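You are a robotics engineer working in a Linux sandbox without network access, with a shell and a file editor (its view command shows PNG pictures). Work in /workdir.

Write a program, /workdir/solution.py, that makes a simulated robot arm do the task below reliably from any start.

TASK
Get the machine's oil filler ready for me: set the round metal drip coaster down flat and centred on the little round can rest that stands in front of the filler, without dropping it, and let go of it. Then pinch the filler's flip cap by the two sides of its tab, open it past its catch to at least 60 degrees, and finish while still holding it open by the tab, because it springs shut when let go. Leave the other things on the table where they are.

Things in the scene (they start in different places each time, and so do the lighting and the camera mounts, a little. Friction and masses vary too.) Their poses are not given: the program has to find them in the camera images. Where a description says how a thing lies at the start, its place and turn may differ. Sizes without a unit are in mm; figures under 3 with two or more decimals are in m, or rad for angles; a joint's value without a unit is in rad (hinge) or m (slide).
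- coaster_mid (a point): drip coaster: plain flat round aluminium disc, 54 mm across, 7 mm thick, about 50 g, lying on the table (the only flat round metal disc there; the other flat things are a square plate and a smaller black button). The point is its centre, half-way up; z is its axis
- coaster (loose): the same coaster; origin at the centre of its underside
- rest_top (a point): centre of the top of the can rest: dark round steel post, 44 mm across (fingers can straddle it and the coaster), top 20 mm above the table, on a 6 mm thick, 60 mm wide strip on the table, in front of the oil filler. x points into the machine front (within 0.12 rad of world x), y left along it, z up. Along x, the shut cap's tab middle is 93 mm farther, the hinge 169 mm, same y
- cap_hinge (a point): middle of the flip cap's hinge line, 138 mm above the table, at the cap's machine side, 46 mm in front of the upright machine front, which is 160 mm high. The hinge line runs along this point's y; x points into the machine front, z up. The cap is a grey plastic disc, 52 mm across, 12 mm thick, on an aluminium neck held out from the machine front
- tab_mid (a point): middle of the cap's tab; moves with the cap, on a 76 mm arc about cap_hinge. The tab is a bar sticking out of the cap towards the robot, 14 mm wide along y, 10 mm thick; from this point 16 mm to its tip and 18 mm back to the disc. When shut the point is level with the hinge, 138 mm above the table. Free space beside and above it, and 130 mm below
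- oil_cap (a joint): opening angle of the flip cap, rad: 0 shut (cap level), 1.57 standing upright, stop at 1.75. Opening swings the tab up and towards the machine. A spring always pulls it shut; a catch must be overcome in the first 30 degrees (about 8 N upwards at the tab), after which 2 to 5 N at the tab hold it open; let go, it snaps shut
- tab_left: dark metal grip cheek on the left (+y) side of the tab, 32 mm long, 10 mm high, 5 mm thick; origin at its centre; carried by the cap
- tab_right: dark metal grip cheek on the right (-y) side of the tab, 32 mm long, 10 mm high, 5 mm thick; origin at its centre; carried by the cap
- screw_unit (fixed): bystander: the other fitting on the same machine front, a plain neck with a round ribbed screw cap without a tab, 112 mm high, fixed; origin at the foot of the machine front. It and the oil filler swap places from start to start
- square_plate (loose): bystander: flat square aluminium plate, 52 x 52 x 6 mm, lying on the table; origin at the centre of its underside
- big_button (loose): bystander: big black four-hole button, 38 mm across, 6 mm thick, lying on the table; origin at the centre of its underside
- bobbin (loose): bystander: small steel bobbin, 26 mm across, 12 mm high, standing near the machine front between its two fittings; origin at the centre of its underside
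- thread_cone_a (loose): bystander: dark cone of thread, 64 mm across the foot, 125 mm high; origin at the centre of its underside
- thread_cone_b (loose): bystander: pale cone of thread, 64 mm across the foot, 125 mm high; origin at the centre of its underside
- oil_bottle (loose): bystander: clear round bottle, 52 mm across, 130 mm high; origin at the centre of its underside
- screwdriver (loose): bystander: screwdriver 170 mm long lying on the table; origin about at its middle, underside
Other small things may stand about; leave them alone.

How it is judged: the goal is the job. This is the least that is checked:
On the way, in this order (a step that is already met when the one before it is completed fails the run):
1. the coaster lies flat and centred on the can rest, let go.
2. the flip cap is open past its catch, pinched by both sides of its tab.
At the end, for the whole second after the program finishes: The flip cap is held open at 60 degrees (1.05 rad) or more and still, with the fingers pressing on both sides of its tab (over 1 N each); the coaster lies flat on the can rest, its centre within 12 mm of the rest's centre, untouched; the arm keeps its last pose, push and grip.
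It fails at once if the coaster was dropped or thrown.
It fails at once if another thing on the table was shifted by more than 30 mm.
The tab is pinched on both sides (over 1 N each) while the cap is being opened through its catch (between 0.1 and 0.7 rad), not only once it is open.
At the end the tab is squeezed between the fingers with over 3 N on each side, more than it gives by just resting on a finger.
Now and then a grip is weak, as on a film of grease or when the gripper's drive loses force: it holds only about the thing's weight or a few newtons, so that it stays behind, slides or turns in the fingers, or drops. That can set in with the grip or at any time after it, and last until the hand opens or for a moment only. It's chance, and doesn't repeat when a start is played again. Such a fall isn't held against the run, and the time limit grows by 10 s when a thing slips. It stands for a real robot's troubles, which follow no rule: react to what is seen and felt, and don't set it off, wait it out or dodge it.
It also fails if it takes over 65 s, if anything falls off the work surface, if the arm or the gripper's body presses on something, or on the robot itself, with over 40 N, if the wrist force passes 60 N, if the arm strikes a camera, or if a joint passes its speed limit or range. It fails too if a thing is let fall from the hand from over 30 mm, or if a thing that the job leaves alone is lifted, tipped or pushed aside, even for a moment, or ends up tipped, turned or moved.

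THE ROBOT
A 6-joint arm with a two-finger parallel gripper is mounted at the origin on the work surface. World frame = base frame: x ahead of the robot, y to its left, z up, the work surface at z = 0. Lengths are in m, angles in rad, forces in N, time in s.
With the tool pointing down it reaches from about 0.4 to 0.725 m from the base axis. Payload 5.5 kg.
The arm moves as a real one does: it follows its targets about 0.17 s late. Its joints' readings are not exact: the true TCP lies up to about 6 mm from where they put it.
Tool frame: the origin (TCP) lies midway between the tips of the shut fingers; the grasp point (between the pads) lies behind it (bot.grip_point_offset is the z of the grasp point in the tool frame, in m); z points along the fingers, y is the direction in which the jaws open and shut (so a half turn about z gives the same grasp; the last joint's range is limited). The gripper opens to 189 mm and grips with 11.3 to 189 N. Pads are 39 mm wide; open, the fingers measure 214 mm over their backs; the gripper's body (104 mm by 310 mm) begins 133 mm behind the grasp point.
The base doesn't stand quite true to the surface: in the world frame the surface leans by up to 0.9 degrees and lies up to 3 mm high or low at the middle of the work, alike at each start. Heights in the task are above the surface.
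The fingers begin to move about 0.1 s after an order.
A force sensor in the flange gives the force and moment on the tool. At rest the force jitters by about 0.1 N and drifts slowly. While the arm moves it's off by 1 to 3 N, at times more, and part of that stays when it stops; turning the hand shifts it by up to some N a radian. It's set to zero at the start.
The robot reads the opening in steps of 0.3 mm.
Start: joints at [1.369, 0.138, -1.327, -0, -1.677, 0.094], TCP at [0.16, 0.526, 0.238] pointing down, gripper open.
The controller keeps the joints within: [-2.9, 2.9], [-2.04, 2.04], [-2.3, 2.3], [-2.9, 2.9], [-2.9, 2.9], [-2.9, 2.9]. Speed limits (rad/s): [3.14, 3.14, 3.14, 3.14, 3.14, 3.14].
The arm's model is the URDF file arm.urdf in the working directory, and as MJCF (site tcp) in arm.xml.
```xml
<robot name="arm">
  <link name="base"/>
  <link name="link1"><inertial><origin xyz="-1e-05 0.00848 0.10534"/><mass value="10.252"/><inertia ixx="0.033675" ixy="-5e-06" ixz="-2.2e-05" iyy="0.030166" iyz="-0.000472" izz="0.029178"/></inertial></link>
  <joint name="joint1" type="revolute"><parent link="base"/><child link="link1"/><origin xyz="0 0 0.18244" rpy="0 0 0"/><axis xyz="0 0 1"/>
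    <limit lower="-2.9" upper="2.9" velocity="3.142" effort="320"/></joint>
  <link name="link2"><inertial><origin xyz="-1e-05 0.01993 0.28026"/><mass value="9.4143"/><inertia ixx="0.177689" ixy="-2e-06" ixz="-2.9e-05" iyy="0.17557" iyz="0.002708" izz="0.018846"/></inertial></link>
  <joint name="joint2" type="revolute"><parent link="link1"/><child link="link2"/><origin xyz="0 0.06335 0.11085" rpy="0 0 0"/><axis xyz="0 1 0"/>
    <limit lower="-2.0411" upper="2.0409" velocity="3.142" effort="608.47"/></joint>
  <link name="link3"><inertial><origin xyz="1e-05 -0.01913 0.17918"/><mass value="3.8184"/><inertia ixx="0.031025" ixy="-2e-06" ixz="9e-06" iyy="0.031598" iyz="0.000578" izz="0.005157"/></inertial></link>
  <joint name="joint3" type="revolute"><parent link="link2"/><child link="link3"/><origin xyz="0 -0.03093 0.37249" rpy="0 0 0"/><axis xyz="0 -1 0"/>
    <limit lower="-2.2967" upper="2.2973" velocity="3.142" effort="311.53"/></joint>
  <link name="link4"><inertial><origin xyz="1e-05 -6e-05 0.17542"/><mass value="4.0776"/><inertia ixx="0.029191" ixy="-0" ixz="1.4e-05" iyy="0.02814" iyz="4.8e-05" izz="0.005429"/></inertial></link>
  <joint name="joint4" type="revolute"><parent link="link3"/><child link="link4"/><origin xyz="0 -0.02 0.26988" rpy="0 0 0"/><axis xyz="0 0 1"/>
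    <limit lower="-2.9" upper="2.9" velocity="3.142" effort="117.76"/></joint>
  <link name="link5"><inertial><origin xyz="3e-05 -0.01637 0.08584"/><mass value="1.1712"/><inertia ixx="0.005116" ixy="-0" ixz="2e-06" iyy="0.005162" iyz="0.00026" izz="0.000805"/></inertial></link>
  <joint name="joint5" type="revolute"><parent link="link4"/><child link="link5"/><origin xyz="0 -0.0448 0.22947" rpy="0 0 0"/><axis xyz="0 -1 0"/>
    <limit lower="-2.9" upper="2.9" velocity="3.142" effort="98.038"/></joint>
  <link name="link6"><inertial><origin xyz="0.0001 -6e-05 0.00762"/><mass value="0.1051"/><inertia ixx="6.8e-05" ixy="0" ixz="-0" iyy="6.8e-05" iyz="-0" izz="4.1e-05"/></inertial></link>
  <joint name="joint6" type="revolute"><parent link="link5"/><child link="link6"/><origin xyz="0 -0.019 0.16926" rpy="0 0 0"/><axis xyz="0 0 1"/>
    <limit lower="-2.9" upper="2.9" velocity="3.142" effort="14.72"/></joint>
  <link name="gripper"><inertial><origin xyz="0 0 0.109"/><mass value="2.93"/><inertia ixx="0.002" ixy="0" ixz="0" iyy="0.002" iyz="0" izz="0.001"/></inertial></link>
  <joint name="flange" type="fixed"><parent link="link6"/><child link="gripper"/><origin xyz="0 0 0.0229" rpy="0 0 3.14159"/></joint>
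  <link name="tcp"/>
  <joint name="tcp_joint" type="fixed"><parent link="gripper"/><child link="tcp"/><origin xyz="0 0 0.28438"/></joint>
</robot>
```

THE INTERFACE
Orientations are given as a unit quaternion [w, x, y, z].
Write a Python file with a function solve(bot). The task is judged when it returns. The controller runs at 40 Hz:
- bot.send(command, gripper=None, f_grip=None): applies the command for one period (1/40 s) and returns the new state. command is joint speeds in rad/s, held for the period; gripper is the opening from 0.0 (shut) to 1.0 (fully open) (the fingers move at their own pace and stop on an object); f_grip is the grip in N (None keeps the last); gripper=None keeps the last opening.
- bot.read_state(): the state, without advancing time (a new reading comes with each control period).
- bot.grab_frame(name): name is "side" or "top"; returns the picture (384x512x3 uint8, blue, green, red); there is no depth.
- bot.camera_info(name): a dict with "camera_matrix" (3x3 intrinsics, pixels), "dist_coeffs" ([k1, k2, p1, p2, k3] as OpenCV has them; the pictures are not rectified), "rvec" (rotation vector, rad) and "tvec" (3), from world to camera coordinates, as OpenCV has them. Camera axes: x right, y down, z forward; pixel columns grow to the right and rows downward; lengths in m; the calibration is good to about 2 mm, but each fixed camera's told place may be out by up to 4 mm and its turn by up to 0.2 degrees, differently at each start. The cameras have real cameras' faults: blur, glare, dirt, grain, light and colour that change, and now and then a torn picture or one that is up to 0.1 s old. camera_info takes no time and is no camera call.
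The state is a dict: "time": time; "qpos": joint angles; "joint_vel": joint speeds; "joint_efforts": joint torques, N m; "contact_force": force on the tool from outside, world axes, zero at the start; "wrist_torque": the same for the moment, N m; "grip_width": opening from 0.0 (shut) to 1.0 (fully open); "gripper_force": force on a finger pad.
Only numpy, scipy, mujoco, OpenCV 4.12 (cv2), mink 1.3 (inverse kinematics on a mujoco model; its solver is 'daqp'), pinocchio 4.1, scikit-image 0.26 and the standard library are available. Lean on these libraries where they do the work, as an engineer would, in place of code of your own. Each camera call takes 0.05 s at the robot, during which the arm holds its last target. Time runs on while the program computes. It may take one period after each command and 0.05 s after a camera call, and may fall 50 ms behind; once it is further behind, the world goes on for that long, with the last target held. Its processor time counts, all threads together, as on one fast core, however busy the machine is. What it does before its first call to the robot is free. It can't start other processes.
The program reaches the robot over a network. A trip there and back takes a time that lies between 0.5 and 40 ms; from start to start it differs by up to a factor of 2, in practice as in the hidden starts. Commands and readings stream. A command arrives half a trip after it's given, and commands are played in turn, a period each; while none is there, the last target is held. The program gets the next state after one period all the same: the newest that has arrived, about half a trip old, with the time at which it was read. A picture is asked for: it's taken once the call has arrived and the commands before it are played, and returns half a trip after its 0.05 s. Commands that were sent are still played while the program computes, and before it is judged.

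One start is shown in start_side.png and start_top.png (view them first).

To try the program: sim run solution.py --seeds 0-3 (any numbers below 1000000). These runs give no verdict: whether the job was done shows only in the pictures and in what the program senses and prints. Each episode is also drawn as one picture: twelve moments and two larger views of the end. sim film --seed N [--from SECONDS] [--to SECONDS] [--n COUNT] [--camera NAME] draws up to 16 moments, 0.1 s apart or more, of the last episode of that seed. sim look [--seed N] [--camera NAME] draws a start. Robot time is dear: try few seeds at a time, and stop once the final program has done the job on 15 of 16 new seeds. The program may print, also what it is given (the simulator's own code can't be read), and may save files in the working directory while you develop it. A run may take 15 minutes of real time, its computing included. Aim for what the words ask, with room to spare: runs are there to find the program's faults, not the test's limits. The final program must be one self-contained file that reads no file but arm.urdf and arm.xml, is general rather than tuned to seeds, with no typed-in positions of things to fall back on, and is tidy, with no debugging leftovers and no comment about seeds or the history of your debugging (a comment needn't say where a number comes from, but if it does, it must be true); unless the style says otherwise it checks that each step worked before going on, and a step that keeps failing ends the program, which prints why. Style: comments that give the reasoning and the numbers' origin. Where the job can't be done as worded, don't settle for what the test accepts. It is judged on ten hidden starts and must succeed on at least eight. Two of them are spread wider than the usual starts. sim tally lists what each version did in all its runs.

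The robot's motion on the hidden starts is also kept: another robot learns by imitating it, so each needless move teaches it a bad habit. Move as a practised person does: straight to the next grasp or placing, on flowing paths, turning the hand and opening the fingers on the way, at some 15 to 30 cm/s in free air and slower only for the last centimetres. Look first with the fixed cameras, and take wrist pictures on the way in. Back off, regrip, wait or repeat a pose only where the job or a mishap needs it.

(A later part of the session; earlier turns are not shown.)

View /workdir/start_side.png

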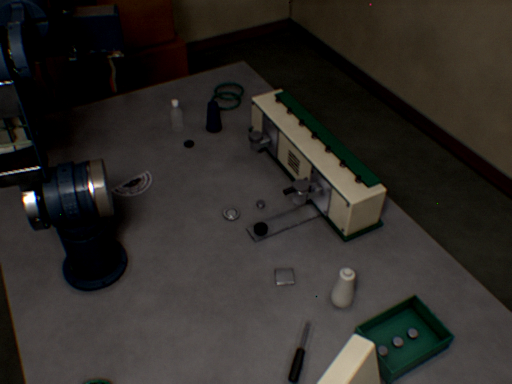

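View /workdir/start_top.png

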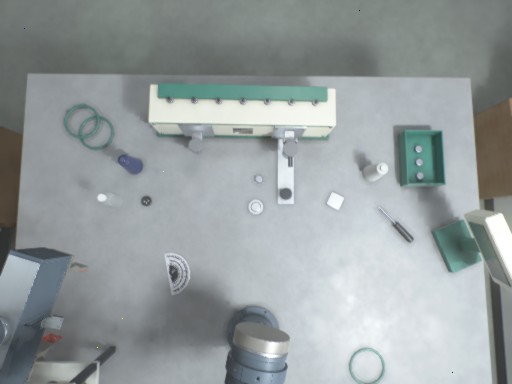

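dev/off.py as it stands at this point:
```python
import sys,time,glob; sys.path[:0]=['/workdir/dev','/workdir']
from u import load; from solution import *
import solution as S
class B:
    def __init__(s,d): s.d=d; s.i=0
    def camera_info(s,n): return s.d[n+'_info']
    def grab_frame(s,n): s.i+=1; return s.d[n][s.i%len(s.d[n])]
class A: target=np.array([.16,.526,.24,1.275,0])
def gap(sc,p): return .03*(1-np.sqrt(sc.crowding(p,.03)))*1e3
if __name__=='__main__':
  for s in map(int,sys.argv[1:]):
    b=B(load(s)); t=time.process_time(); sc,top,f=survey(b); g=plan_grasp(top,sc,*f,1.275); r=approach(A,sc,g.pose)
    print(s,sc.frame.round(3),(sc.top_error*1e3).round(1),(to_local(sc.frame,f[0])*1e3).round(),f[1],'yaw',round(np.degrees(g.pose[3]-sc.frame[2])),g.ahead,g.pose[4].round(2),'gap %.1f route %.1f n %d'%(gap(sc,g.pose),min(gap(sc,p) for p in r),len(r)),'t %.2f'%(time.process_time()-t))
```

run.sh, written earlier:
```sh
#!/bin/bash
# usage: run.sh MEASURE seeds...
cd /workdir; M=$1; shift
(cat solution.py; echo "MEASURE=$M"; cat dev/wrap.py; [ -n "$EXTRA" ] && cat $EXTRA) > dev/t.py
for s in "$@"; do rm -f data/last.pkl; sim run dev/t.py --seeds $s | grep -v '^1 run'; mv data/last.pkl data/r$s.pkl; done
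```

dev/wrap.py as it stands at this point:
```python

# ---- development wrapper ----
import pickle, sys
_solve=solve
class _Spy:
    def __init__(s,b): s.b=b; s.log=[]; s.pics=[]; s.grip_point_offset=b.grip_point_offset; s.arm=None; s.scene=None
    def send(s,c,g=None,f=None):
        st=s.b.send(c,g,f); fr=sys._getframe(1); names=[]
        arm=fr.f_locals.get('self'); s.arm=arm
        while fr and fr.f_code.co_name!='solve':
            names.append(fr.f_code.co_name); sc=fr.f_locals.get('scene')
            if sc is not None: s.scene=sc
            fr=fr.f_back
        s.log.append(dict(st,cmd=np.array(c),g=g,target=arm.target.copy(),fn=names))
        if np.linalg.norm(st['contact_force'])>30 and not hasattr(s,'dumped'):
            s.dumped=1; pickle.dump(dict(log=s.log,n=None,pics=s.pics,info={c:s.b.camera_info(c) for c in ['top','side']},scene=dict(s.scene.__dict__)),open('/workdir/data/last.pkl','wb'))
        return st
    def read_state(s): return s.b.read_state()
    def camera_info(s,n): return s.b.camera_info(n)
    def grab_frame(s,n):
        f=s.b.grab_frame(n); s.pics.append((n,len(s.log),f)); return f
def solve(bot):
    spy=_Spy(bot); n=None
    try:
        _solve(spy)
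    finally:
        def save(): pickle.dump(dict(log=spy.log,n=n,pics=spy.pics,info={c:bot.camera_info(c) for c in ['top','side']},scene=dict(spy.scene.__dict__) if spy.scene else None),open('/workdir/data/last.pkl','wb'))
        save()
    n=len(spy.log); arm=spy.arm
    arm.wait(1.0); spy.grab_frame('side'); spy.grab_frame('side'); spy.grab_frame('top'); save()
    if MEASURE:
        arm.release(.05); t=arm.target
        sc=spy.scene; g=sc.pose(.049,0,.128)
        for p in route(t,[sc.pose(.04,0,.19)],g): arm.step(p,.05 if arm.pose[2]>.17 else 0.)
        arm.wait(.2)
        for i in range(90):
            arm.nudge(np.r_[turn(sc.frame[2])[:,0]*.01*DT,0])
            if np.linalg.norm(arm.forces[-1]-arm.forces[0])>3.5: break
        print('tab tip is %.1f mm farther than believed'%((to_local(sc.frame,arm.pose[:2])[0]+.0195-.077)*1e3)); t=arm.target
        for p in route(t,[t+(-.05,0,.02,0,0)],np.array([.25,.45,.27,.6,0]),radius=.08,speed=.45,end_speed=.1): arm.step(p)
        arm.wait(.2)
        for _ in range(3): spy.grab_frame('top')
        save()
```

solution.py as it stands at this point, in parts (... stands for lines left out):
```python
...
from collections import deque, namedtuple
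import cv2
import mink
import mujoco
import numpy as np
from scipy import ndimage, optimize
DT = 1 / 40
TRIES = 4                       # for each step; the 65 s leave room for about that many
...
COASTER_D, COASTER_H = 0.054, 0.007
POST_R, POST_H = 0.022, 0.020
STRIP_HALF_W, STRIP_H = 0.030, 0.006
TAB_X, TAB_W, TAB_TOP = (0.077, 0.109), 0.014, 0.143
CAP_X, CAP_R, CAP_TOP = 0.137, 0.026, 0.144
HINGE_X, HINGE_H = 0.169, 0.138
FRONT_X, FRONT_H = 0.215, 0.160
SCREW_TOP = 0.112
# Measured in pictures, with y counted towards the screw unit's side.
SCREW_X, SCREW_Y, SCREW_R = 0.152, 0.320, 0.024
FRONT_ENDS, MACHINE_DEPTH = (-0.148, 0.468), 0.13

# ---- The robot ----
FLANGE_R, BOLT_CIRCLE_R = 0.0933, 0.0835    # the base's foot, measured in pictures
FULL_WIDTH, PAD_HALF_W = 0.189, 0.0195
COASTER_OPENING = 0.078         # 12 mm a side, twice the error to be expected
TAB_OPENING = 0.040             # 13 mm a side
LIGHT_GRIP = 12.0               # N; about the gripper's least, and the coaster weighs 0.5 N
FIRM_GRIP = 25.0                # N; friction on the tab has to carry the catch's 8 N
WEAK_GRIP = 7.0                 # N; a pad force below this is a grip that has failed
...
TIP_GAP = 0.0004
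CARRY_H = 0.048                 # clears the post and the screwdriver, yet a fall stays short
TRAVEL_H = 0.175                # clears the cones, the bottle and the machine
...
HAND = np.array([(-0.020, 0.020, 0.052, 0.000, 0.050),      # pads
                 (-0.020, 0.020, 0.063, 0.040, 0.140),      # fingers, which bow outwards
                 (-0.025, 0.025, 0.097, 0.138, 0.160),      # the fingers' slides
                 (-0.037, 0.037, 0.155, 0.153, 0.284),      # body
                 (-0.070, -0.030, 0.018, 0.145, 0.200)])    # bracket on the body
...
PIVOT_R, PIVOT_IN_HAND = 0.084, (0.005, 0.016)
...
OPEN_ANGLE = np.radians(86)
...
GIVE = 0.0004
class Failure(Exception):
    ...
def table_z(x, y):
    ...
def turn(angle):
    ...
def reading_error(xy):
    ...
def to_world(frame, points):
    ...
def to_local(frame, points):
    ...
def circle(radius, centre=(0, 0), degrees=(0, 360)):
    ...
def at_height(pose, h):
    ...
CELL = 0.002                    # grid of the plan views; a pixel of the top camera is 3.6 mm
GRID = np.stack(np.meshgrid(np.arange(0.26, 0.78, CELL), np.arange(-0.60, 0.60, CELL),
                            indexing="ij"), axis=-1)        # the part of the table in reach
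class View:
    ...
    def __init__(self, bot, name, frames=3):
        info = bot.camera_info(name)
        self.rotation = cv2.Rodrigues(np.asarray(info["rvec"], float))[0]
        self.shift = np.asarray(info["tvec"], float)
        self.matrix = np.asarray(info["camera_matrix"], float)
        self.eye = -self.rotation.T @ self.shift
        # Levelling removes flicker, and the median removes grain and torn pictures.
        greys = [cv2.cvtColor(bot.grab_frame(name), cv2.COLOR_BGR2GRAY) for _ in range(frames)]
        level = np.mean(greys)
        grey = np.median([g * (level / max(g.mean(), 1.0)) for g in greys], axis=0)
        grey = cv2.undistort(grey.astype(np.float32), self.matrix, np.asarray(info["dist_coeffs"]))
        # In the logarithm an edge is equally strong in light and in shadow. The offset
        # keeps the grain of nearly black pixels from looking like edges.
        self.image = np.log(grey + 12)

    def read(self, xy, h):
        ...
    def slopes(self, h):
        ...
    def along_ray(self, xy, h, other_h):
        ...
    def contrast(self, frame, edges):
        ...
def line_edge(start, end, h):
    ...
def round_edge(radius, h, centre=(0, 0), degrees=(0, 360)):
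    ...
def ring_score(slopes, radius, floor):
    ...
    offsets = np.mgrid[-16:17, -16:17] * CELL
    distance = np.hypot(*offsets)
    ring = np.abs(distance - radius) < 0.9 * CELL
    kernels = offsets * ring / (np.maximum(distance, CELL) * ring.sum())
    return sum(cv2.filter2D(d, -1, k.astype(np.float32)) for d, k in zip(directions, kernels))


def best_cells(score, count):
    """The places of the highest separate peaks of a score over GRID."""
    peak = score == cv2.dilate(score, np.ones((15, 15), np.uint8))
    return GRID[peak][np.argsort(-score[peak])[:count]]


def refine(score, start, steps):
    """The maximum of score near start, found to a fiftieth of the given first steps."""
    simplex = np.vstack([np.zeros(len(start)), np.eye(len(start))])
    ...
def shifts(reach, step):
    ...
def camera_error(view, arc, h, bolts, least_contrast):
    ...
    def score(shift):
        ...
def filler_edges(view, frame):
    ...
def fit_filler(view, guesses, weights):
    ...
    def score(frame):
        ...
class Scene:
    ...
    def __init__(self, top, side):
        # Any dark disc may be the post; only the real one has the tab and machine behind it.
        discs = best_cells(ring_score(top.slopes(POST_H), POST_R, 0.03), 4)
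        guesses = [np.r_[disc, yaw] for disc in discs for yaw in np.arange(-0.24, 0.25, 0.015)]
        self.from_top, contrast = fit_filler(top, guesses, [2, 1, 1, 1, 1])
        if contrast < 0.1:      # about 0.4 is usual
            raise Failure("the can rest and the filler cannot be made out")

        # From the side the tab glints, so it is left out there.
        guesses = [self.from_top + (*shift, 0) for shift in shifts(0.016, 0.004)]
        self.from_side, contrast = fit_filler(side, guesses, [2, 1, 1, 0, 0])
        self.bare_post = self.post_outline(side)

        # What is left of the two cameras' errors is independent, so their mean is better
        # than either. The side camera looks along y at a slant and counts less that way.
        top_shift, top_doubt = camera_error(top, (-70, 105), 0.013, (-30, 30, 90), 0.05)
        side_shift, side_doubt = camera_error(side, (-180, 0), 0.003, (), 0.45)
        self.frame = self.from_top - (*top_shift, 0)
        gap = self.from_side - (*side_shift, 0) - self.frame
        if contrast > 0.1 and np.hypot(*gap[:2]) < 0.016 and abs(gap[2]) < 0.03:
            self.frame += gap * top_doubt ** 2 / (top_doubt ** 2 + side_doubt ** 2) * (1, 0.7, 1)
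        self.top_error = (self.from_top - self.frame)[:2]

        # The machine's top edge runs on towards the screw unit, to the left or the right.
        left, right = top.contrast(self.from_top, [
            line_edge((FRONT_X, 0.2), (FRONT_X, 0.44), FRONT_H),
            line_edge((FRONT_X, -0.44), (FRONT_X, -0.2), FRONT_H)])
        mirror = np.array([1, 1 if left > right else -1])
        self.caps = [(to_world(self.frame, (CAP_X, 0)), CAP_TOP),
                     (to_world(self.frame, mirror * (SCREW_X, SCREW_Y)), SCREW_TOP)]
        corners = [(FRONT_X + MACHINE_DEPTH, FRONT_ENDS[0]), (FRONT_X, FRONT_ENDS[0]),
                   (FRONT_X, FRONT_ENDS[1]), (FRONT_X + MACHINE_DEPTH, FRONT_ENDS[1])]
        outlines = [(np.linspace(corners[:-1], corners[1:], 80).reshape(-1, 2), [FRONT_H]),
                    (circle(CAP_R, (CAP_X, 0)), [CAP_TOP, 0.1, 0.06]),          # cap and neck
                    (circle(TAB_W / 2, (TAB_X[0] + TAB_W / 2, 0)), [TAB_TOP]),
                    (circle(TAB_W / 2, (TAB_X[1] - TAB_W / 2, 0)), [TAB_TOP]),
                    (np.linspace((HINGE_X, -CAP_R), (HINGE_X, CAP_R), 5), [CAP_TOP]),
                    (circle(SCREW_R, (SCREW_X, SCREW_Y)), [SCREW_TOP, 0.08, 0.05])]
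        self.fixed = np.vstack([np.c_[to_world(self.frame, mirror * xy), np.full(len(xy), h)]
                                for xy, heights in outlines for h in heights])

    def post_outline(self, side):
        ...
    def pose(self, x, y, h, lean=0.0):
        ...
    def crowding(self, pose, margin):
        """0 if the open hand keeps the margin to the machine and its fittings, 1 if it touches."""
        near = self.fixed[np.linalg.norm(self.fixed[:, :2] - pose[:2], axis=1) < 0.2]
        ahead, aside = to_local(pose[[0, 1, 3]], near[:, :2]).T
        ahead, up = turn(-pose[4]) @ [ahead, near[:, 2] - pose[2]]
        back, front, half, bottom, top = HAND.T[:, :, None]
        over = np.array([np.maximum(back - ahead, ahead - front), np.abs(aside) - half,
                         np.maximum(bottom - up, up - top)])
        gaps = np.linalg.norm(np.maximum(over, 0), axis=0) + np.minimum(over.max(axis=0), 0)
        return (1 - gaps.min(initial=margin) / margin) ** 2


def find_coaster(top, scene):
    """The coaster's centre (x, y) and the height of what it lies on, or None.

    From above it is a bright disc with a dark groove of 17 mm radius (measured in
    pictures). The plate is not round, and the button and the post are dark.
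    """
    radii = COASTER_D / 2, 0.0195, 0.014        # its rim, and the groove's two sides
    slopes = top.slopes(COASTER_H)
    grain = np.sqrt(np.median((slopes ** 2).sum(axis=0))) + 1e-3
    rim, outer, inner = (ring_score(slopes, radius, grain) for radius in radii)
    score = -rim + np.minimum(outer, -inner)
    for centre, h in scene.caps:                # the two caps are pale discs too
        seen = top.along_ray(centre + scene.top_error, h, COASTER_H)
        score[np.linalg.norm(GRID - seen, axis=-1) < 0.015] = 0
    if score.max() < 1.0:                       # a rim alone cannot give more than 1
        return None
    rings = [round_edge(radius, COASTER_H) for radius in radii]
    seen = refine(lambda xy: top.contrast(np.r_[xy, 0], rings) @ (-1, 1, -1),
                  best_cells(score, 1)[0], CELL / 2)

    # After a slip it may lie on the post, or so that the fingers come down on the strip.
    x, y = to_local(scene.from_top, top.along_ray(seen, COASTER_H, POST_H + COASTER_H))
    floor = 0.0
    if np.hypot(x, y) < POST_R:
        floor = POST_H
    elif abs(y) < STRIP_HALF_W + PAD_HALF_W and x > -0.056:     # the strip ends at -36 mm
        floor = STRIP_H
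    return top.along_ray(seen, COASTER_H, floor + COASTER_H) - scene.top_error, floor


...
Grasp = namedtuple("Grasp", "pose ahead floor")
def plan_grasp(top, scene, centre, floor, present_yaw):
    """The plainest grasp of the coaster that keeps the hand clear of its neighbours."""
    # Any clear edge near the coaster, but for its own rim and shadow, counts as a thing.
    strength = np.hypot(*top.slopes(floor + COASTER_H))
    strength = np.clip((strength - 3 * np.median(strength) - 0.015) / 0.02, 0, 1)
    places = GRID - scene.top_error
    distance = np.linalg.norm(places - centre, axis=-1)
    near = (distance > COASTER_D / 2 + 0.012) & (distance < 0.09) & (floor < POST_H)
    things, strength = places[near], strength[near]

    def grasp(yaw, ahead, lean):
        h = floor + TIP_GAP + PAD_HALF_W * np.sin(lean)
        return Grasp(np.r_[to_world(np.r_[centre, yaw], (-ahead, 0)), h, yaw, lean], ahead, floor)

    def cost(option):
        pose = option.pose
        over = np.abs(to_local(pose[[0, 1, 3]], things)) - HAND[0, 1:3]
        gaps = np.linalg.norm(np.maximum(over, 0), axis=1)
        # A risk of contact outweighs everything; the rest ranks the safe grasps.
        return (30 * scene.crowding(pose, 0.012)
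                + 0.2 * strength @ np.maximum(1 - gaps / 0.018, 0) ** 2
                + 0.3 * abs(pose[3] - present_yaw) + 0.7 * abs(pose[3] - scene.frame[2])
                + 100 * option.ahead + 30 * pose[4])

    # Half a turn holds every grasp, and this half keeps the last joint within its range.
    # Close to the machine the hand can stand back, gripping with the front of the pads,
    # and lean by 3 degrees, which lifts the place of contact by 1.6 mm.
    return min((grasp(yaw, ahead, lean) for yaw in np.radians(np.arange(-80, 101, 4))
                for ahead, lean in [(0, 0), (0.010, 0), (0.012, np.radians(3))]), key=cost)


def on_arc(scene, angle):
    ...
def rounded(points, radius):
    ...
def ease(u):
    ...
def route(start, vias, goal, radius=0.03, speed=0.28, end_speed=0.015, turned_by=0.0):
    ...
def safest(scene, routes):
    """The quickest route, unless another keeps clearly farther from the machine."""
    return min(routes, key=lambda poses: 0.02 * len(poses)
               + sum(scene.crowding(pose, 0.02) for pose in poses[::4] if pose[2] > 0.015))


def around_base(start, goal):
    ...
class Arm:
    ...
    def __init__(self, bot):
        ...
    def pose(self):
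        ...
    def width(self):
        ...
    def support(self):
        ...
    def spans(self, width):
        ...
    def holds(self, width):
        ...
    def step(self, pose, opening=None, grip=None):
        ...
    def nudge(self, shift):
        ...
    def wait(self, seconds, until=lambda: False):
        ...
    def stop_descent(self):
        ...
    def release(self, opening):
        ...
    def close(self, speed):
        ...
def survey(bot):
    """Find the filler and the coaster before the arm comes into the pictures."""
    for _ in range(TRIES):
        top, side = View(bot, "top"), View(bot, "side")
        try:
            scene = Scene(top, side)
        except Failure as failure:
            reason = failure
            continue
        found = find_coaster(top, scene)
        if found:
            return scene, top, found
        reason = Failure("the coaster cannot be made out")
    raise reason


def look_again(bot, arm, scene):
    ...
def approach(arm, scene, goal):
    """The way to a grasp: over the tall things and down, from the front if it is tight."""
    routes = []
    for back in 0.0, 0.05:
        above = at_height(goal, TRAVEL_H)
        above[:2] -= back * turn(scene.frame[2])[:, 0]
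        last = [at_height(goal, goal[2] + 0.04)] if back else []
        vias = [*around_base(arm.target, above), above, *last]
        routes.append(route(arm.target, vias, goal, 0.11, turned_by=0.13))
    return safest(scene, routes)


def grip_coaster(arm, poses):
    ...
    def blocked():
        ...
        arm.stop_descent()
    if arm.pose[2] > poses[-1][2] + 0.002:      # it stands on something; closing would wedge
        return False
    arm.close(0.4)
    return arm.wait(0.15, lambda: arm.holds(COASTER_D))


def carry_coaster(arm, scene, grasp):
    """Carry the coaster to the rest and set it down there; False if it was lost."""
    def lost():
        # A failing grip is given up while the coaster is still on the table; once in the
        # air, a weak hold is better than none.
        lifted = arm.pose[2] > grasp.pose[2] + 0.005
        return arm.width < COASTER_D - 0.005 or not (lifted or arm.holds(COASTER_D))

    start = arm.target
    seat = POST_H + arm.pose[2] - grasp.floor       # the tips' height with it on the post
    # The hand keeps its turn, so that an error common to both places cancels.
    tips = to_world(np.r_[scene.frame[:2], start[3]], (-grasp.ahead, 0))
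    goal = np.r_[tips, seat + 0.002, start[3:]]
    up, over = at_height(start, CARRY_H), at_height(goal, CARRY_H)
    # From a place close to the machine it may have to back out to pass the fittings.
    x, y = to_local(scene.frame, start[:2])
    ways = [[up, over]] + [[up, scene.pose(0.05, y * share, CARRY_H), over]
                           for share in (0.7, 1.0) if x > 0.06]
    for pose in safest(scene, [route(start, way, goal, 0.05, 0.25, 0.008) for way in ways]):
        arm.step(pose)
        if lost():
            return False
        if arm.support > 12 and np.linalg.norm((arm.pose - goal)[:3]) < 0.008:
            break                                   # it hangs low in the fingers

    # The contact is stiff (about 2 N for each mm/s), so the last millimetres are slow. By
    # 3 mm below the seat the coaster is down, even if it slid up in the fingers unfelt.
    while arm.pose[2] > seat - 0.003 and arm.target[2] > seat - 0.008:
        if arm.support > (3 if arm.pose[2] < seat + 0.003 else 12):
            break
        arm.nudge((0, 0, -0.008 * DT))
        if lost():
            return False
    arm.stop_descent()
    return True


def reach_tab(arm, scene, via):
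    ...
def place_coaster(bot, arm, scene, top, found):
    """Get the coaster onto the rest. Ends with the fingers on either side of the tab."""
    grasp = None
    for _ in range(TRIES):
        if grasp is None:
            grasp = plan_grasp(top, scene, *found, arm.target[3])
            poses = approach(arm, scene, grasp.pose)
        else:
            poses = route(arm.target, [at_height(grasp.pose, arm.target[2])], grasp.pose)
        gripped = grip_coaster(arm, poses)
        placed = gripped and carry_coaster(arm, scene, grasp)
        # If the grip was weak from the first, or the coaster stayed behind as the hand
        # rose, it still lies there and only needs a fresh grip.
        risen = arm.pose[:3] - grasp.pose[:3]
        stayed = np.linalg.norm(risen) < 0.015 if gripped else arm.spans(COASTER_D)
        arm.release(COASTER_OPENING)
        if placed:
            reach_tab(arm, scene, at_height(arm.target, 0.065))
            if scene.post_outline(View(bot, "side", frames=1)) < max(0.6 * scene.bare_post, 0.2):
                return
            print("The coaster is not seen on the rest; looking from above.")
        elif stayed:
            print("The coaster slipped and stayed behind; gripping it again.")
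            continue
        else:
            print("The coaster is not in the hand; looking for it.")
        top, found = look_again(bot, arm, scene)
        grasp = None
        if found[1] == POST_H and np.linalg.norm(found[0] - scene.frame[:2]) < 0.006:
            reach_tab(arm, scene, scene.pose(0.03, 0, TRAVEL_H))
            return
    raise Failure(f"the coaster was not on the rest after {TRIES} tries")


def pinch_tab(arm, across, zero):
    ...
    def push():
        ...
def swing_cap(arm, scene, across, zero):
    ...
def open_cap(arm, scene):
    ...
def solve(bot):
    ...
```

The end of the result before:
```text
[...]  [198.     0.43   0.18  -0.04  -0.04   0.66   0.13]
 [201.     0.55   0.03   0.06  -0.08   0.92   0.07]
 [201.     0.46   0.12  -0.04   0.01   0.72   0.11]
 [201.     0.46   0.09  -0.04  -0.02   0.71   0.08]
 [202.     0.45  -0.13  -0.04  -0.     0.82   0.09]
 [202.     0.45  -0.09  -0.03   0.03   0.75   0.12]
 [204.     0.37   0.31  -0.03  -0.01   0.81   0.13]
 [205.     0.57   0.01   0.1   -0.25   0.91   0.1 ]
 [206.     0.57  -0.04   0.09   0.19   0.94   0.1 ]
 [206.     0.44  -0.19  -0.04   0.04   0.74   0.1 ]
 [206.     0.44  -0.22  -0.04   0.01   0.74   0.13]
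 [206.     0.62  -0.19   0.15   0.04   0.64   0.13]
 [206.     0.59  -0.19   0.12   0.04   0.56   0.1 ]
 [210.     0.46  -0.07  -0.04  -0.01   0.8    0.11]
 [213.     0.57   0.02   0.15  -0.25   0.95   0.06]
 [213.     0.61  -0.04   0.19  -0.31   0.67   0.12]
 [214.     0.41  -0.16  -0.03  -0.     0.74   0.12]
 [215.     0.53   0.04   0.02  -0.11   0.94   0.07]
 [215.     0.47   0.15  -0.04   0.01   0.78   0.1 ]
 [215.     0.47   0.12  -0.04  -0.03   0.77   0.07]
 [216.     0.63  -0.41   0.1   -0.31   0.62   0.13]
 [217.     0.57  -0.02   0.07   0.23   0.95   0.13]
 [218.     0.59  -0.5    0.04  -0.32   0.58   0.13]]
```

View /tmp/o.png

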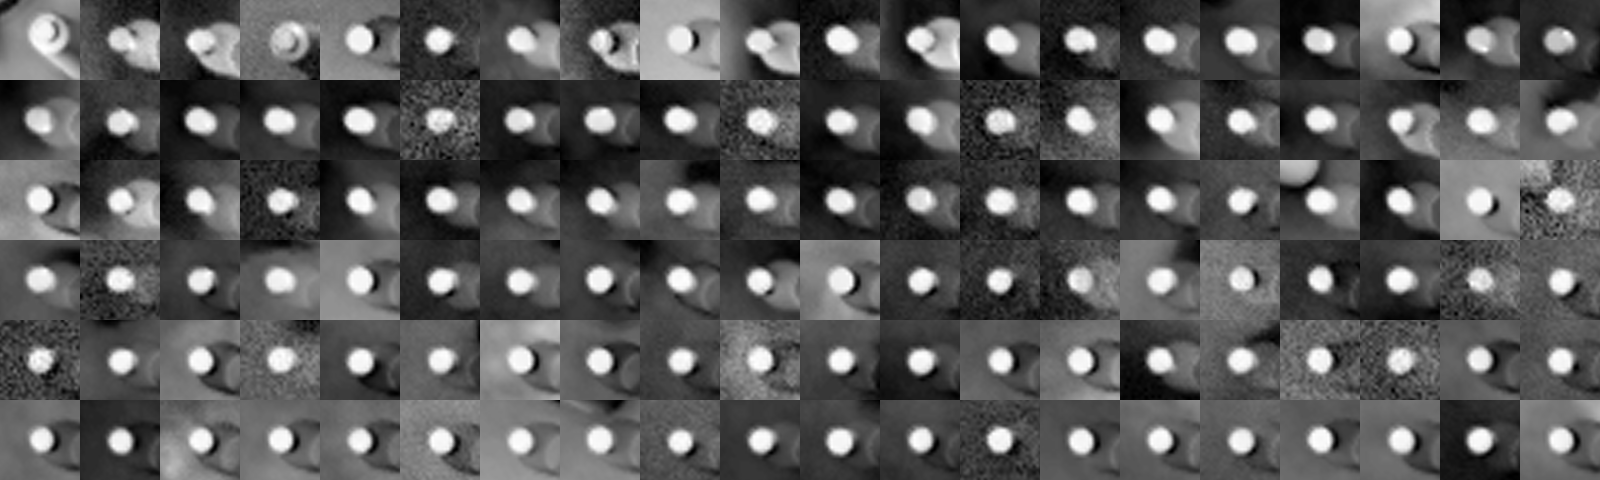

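```bash
cd /workdir; python - <<'E'
s=open('solution.py').read()
def rep(a,b):
    global s
    assert s.count(a)==1,a
    s=s.replace(a,b)
rep('''SCREW_TOP = 0.112
''','''SCREW_TOP = 0.112
BOTTLE_R, BOTTLE_H = 0.026, 0.130
''')
rep('''FRONT_ENDS, MACHINE_DEPTH = (-0.148, 0.468), 0.13
''','''FRONT_ENDS, MACHINE_DEPTH = (-0.148, 0.468), 0.13
BOTTLE_CAP_R = 0.012
''')
rep("        mirror = np.array([1, 1 if left > right else -1])\n","        self.mirror = np.array([1, 1 if left > right else -1])\n")
rep("to_world(self.frame, mirror * (SCREW_X","to_world(self.frame, self.mirror * (SCREW_X")
rep('''        self.fixed = np.vstack([np.c_[to_world(self.frame, mirror * xy), np.full(len(xy), h)]
                                for xy, heights in outlines for h in heights])
''','''        self.obstacles = np.empty((0, 3))       # points (x, y, h) on the tall things
        for outline, heights in outlines:
            self.add_obstacle(to_world(self.frame, self.mirror * outline), heights)

    def add_obstacle(self, outline, heights):
        rings = [np.c_[outline, np.full(len(outline), h)] for h in heights]
        self.obstacles = np.vstack([self.obstacles, *rings])

    def add_bottle(self, top, coaster):
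        """The clear bottle hardly shows, so take any small white disc for its cap."""
        score = -ring_score(top.slopes(BOTTLE_H), BOTTLE_CAP_R, 0.02)
        for seen in best_cells(score, 12, least=0.75):
            centre = seen - self.top_error
            # Not the coaster's middle, nor the strip's corners or the bobbin between the fittings.
            own = np.linalg.norm(top.along_ray(centre, BOTTLE_H, COASTER_H) - coaster) < COASTER_D / 2
            if not own and not -0.06 < (self.mirror * to_local(self.frame, centre))[1] < SCREW_Y:
                self.add_obstacle(circle(BOTTLE_R, centre), [0.03, 0.06, 0.1])
                self.add_obstacle(circle(BOTTLE_CAP_R, centre), [BOTTLE_H])
''')
rep('''def best_cells(score, count):
    """The places of the highest separate peaks of a score over GRID."""
    peak = score == cv2.dilate(score, np.ones((15, 15), np.uint8))
''','''def best_cells(score, count, least=-np.inf):
    """The places of the highest separate peaks of a score over GRID."""
    peak = (score == cv2.dilate(score, np.ones((15, 15), np.uint8))) & (score > least)
''')
rep('''        """0 if the open hand keeps the margin to the machine and its fittings, 1 if it touches."""
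        near = self.fixed[np.linalg.norm(self.fixed[:, :2] - pose[:2], axis=1) < 0.2]
''','''        """0 if the open hand keeps the margin to the tall things, 1 if it touches one."""
        near = self.obstacles[np.linalg.norm(self.obstacles[:, :2] - pose[:2], axis=1) < 0.2]
''')
rep('''        over = np.array([np.maximum(back - ahead, ahead - front), np.abs(aside) - half,
                         np.maximum(bottom - up, up - top)])
''','''        # Heights are known better than places, so room above a thing counts double.
        over = np.array([np.maximum(back - ahead, ahead - front), np.abs(aside) - half,
                         2 * np.maximum(bottom - up, up - top)])
''')
rep('''        if found:
            return scene, top, found
''','''        if found:
            scene.add_bottle(top, found[0])
            return scene, top, found
''')
rep('''    """The way to a grasp: over the tall things and down, from the front if it is tight."""
    routes = []
    for back in 0.0, 0.05:
''','''    """The way to a grasp: over the tall things, and down in a wide curve.

    Where that is tight, it comes down from the front instead, or more steeply.
    """
    routes = []
    for back, radius in (0.0, 0.11), (0.05, 0.11), (0.0, 0.05):
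''')
rep("route(arm.target, vias, goal, 0.11, turned_by=0.13)","route(arm.target, vias, goal, radius, turned_by=0.13)")
rep("unless another keeps clearly farther from the machine","unless another keeps clearly farther from the tall things")
open('solution.py','w').write(s)
E
python dev/stress2.py; python dev/off.py 143 187 188 166 163 197 10 14 9 3
```

View /tmp/o.png

```text
120 [ 0.  0.  0.  0.  1.  1.  1.  1.  1.  1.  2.  2.  2.  2.  3.  9. 15. 24.
 35. 43.]
143 [ 0.409 -0.173  0.039] [2.5 1.9] [132. 281.] 0.0 yaw 22 0.012 0.05 gap 4.1 route 3.5 n 125 t 0.38
187 [ 0.437  0.226 -0.046] [0.8 4.1] [122.  92.] 0.0 yaw -37 0.012 0.05 gap 13.3 route 13.2 n 109 t 0.45
188 [0.462 0.146 0.029] [-1.7 -2.3] [102.  89.] 0.0 yaw -42 0.01 0.0 gap 18.6 route 18.6 n 115 t 0.46
166 [ 0.469  0.244 -0.065] [-4.5 -1.5] [ 114. -284.] 0.0 yaw -4 0.012 0.05 gap 11.4 route 10.9 n 145 t 0.46
163 [ 0.428 -0.167  0.075] [-0.2 -1. ] [116. 111.] 0.0 yaw -16 0.012 0.05 gap 11.1 route 11.1 n 144 t 0.46
197 [ 0.431 -0.135  0.019] [-4.6 -0.1] [141. 462.] 0.0 yaw 7 0.01 0.0 gap 28.5 route 28.5 n 108 t 0.54
10 [ 0.426 -0.084 -0.086] [-0.5  1.2] [106. 170.] 0.0 yaw -3 0 0.0 gap 18.8 route 18.8 n 130 t 0.45
14 [0.477 0.126 0.089] [-0.5  2.6] [  65. -148.] 0.0 yaw 3 0 0.0 gap 20.8 route 20.8 n 143 t 0.55
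9 [0.498 0.06  0.068] [6.1 2.1] [123. 322.] 0.0 yaw 12 0 0.0 gap 30.0 route 30.0 n 111 t 0.42
3 [ 0.421 -0.257  0.022] [ 0.5 -1.8] [ 57. 166.] 0.0 yaw 23 0 0.0 gap 19.2 route 19.2 n 146 t 0.52
```

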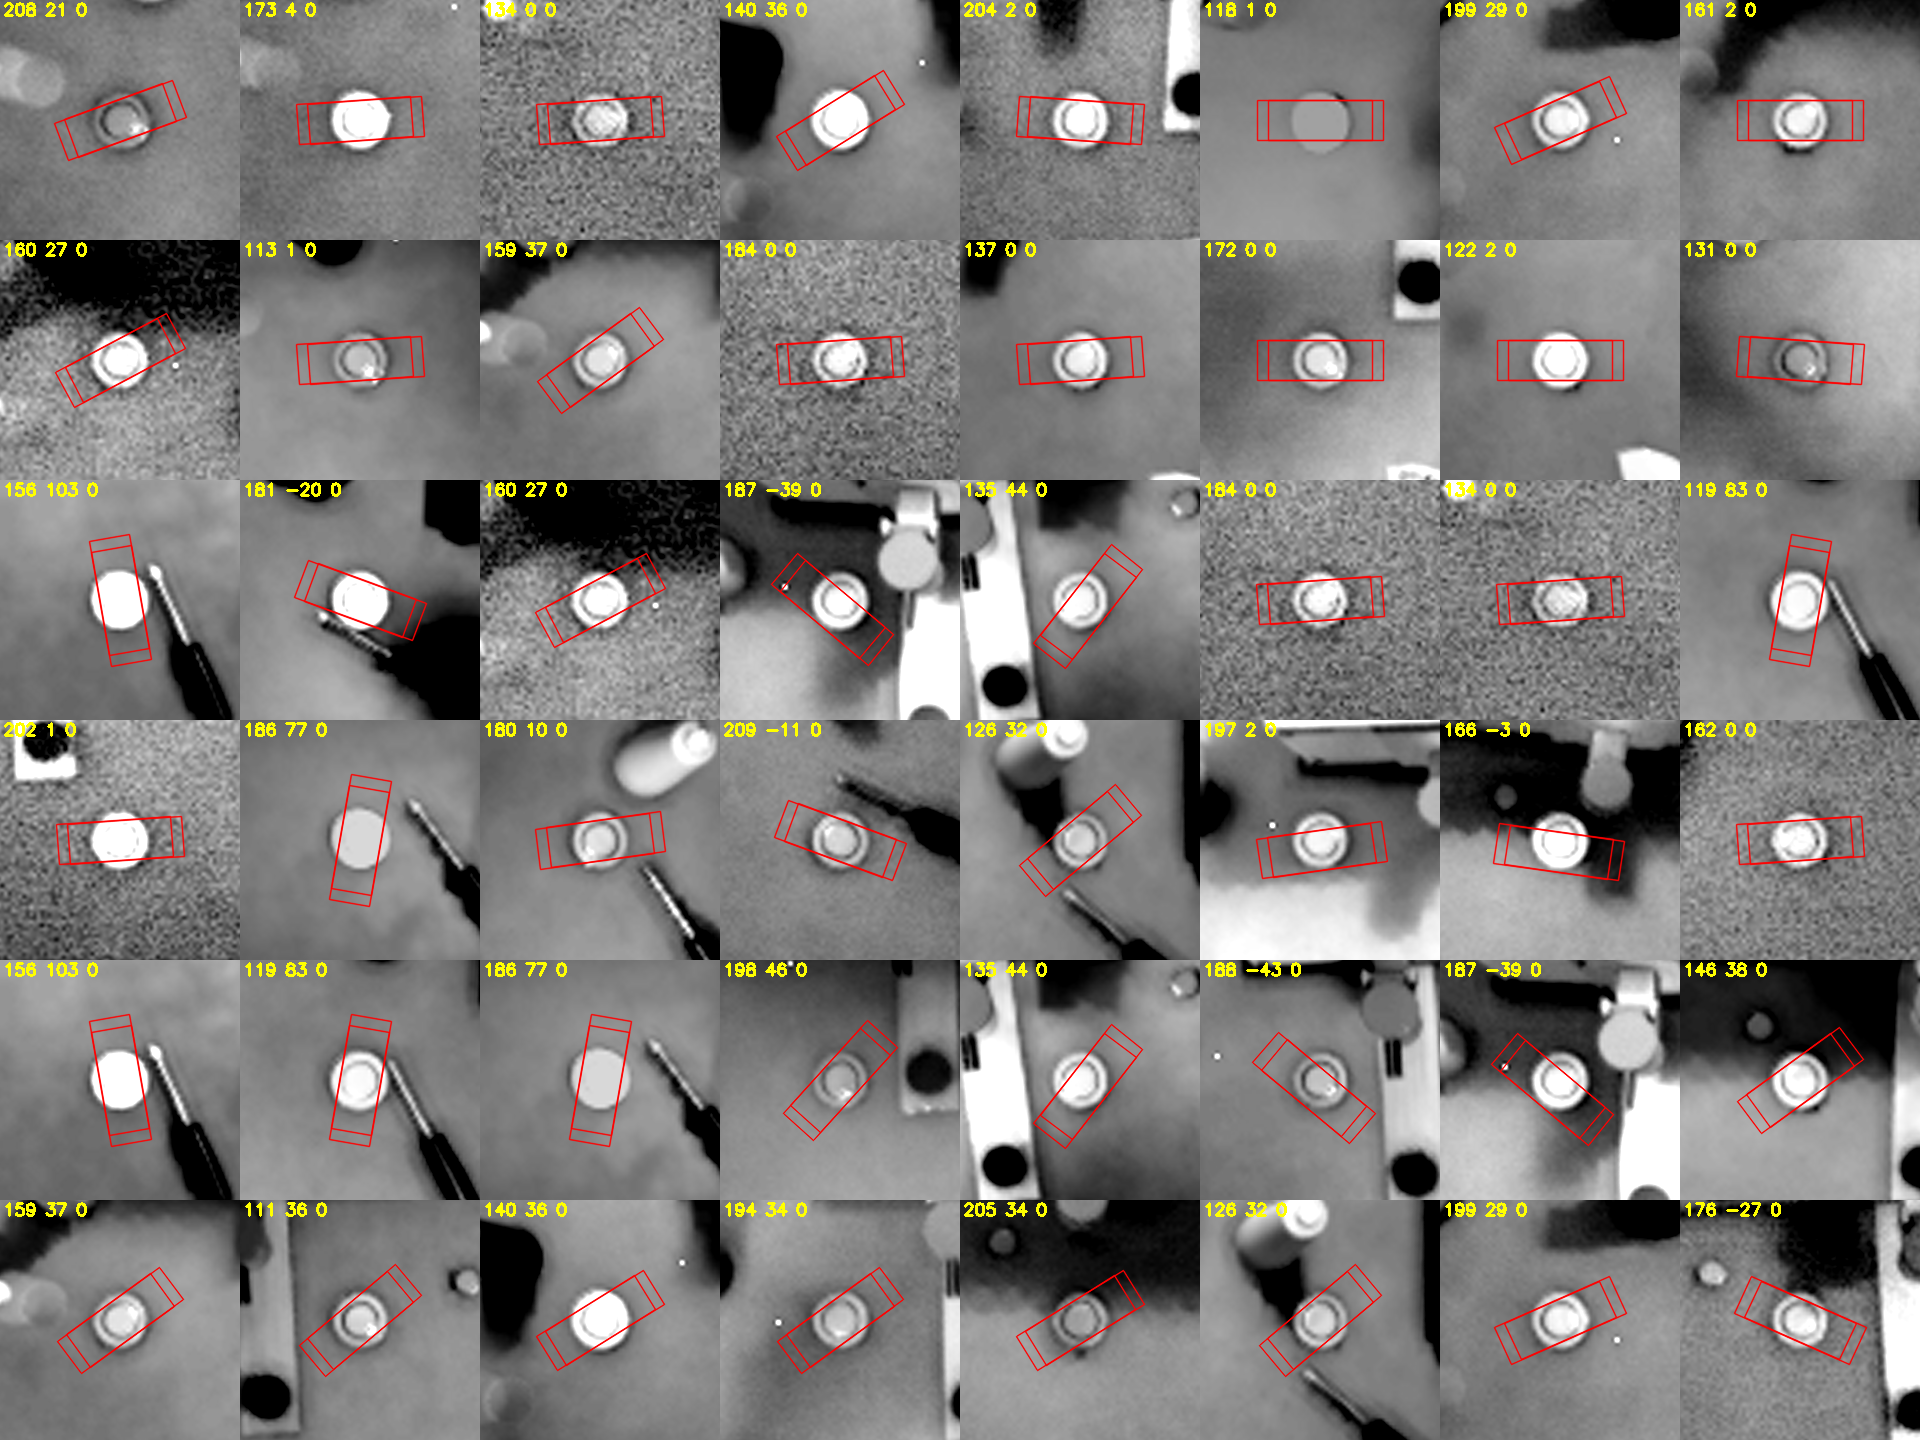

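```bash
cd /workdir; python - <<'E'
s=open('solution.py').read()
def rep(a,b):
    global s
    assert s.count(a)==1,a
    s=s.replace(a,b)
rep('''        grey = cv2.undistort(grey.astype(np.float32), self.matrix, np.asarray(info["dist_coeffs"]))
''','''        grey = grey.astype(np.float32)
        # A hot pixel is far brighter than all its neighbours, which blur lets no real thing be.
        around = cv2.dilate(grey, np.uint8([[1, 1, 1], [1, 0, 1], [1, 1, 1]]))
        grey = np.where(grey > around + 25, around, grey)
        grey = cv2.undistort(grey, self.matrix, np.asarray(info["dist_coeffs"], float))
''')
rep("BOTTLE_CAP_R = 0.012\n","STRIP_END, BOTTLE_CAP_R = -0.036, 0.012\n")
rep("x > -0.056:     # the strip ends at -36 mm","x > STRIP_END - PAD_HALF_W:")
rep('''    distance = np.linalg.norm(places - centre, axis=-1)
    near = (distance > COASTER_D / 2 + 0.012) & (distance < 0.09) & (floor < POST_H)
    things, strength = places[near], strength[near]
''','''    distance = np.linalg.norm(places - centre, axis=-1)
    near = (distance > COASTER_D / 2 + 0.012) & (distance < 0.09) & (floor < POST_H)
    things, strength = places[near], strength[near]
    if floor < STRIP_H:         # so does the strip, which may be as grey as the table
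        x, y = to_local(scene.frame, things).T
        strength[(np.abs(y) < STRIP_HALF_W) & (x > STRIP_END)] = 1
''')
open('solution.py','w').write(s)
E
cat > dev/inject.py <<'E'
_send=_Spy.send
def _faulty(s,c,g=None,f=None):
    fr=sys._getframe(1); names=[]; loc={}
    while fr: names.append(fr.f_code.co_name); loc={**fr.f_locals,**loc}; fr=fr.f_back
    st=s.__dict__.setdefault('inj',dict(drop=0,tab=0,hold=0))
    if 'carry_coaster' in names and not st['drop'] and DROP_AT and np.linalg.norm(loc['arm'].pose[:2]-loc['scene'].frame[:2])<DROP_AT: st.update(drop=1,hold=3,g=.33)
    if 'swing_cap' in names and st['tab']<len(TAB_AT) and loc.get('angle',0)>TAB_AT[st['tab']]: st.update(tab=st['tab']+1,hold=3,g=.1)
    if st['hold']>0:
        st['hold']-=1; g=st['g'] if st['hold'] else 0.
    return _send(s,c,g,f)
_Spy.send=_faulty
E
sed -i "s/fr=sys._getframe(1); names=\[\]\$/fr=sys._getframe(1); names=[]\n        if fr.f_code.co_name=='_faulty': fr=fr.f_back/" dev/wrap.py
sed -i 's/^        sc=spy.scene; g=sc.pose(.049/        sc=spy.scene\n    if MEASURE>1:\n        g=sc.pose(.049/; s/^        for p in route(t,\[t+/    if MEASURE:\n        for p in route(t,[t+/' dev/wrap.py; tail -22 dev/wrap.py
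inj(){ (echo "DROP_AT=$1; TAB_AT=$2"; cat dev/inject.py) > /tmp/x.py; EXTRA=/tmp/x.py dev/run.sh 1 $3; }
inj .15 "[.3,1.2]" 15; inj .045 "[]" 13; inj .02 "[]" 16; python dev/sum.py 15 13 16
```

```text
        _solve(spy)
    finally:
        def save(): pickle.dump(dict(log=spy.log,n=n,pics=spy.pics,info={c:bot.camera_info(c) for c in ['top','side']},scene=dict(spy.scene.__dict__) if spy.scene else None),open('/workdir/data/last.pkl','wb'))
        save()
    n=len(spy.log); arm=spy.arm
    arm.wait(1.0); spy.grab_frame('side'); spy.grab_frame('side'); spy.grab_frame('top'); save()
    if MEASURE:
        arm.release(.05); t=arm.target
        sc=spy.scene
    if MEASURE>1:
        g=sc.pose(.049,0,.128)
        for p in route(t,[sc.pose(.04,0,.19)],g): arm.step(p,.05 if arm.pose[2]>.17 else 0.)
        arm.wait(.2)
        for i in range(90):
            arm.nudge(np.r_[turn(sc.frame[2])[:,0]*.01*DT,0])
            if np.linalg.norm(arm.forces[-1]-arm.forces[0])>3.5: break
        print('tab tip is %.1f mm farther than believed'%((to_local(sc.frame,arm.pose[:2])[0]+.0195-.077)*1e3)); t=arm.target
    if MEASURE:
        for p in route(t,[t+(-.05,0,.02,0,0)],np.array([.25,.45,.27,.6,0]),radius=.08,speed=.45,end_speed=.1): arm.step(p)
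        arm.wait(.2)
        for _ in range(3): spy.grab_frame('top')
        save()
seed 15: ran (27.2 s, 0.3 s of it while the program computed)
  peaks (forces smoothed over 0.04 s; joint_speed as a share of its limit): {'wrist_N': 19.81, 'joint_speed': 0.59}
  printed:
    The coaster is not in the hand; looking for it.
    The tab is not held firmly; letting the cap shut and pinching it again.
    The tab is not held firmly; letting the cap shut and pinching it again.
    The coaster is on the rest and the cap is held open.
seed 15 drawn, picture: /workdir/pics/film_57_15.png
seed 13: ran (22.42 s, 0.29 s of it while the program computed)
  peaks (forces smoothed over 0.04 s; joint_speed as a share of its limit): {'wrist_N': 15.85, 'joint_speed': 0.32}
  printed:
    The coaster is not in the hand; looking for it.
    The coaster is on the rest and the cap is held open.
seed 13 drawn, picture: /workdir/pics/film_58_13.png
seed 16: ran (26.59 s, 0.19 s of it while the program computed)
  peaks (forces smoothed over 0.04 s; joint_speed as a share of its limit): {'wrist_N': 15.73, 'joint_speed': 0.32}
  printed:
    The coaster is not in the hand; looking for it.
    The coaster is not in the hand; looking for it.
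    The coaster is on the rest and the cap is held open.
seed 16 drawn, picture: /workdir/pics/film_59_16.png
  15 T 22.3 {'grip_': 6, 'carry': 12, 'reach': 4, 'pinch': 5, 'swing': 21} pinch 63 y 0.1 Fy -1 end [154.4   1.  203.6] F [-6.2 -6.   1.3] w 14.0 g 25 coaster [0.8 0.3] toperr [-1.  3.]
  13 T 17.2 {'grip_': 6, 'carry': 14, 'reach': 4, 'pinch': 4, 'swing': 14} pinch 21 y -0.3 Fy 0 end [157.4  -0.2 206.3] F [-3.5  5.8 -7.9] w 14.0 g 25 coaster [-0.1  1. ] toperr [3.2 0.8]
  16 T 21.3 {'grip_': 5, 'carry': 7, 'reach': 5, 'pinch': 14, 'swing': 19} pinch 21 y -0.7 Fy 13 end [158.3   0.3 204.8] F [-9.2  5.7 -8. ] w 14.0 g 25 coaster [-0.2 -0.2] toperr [-2.6 -3.2]
```

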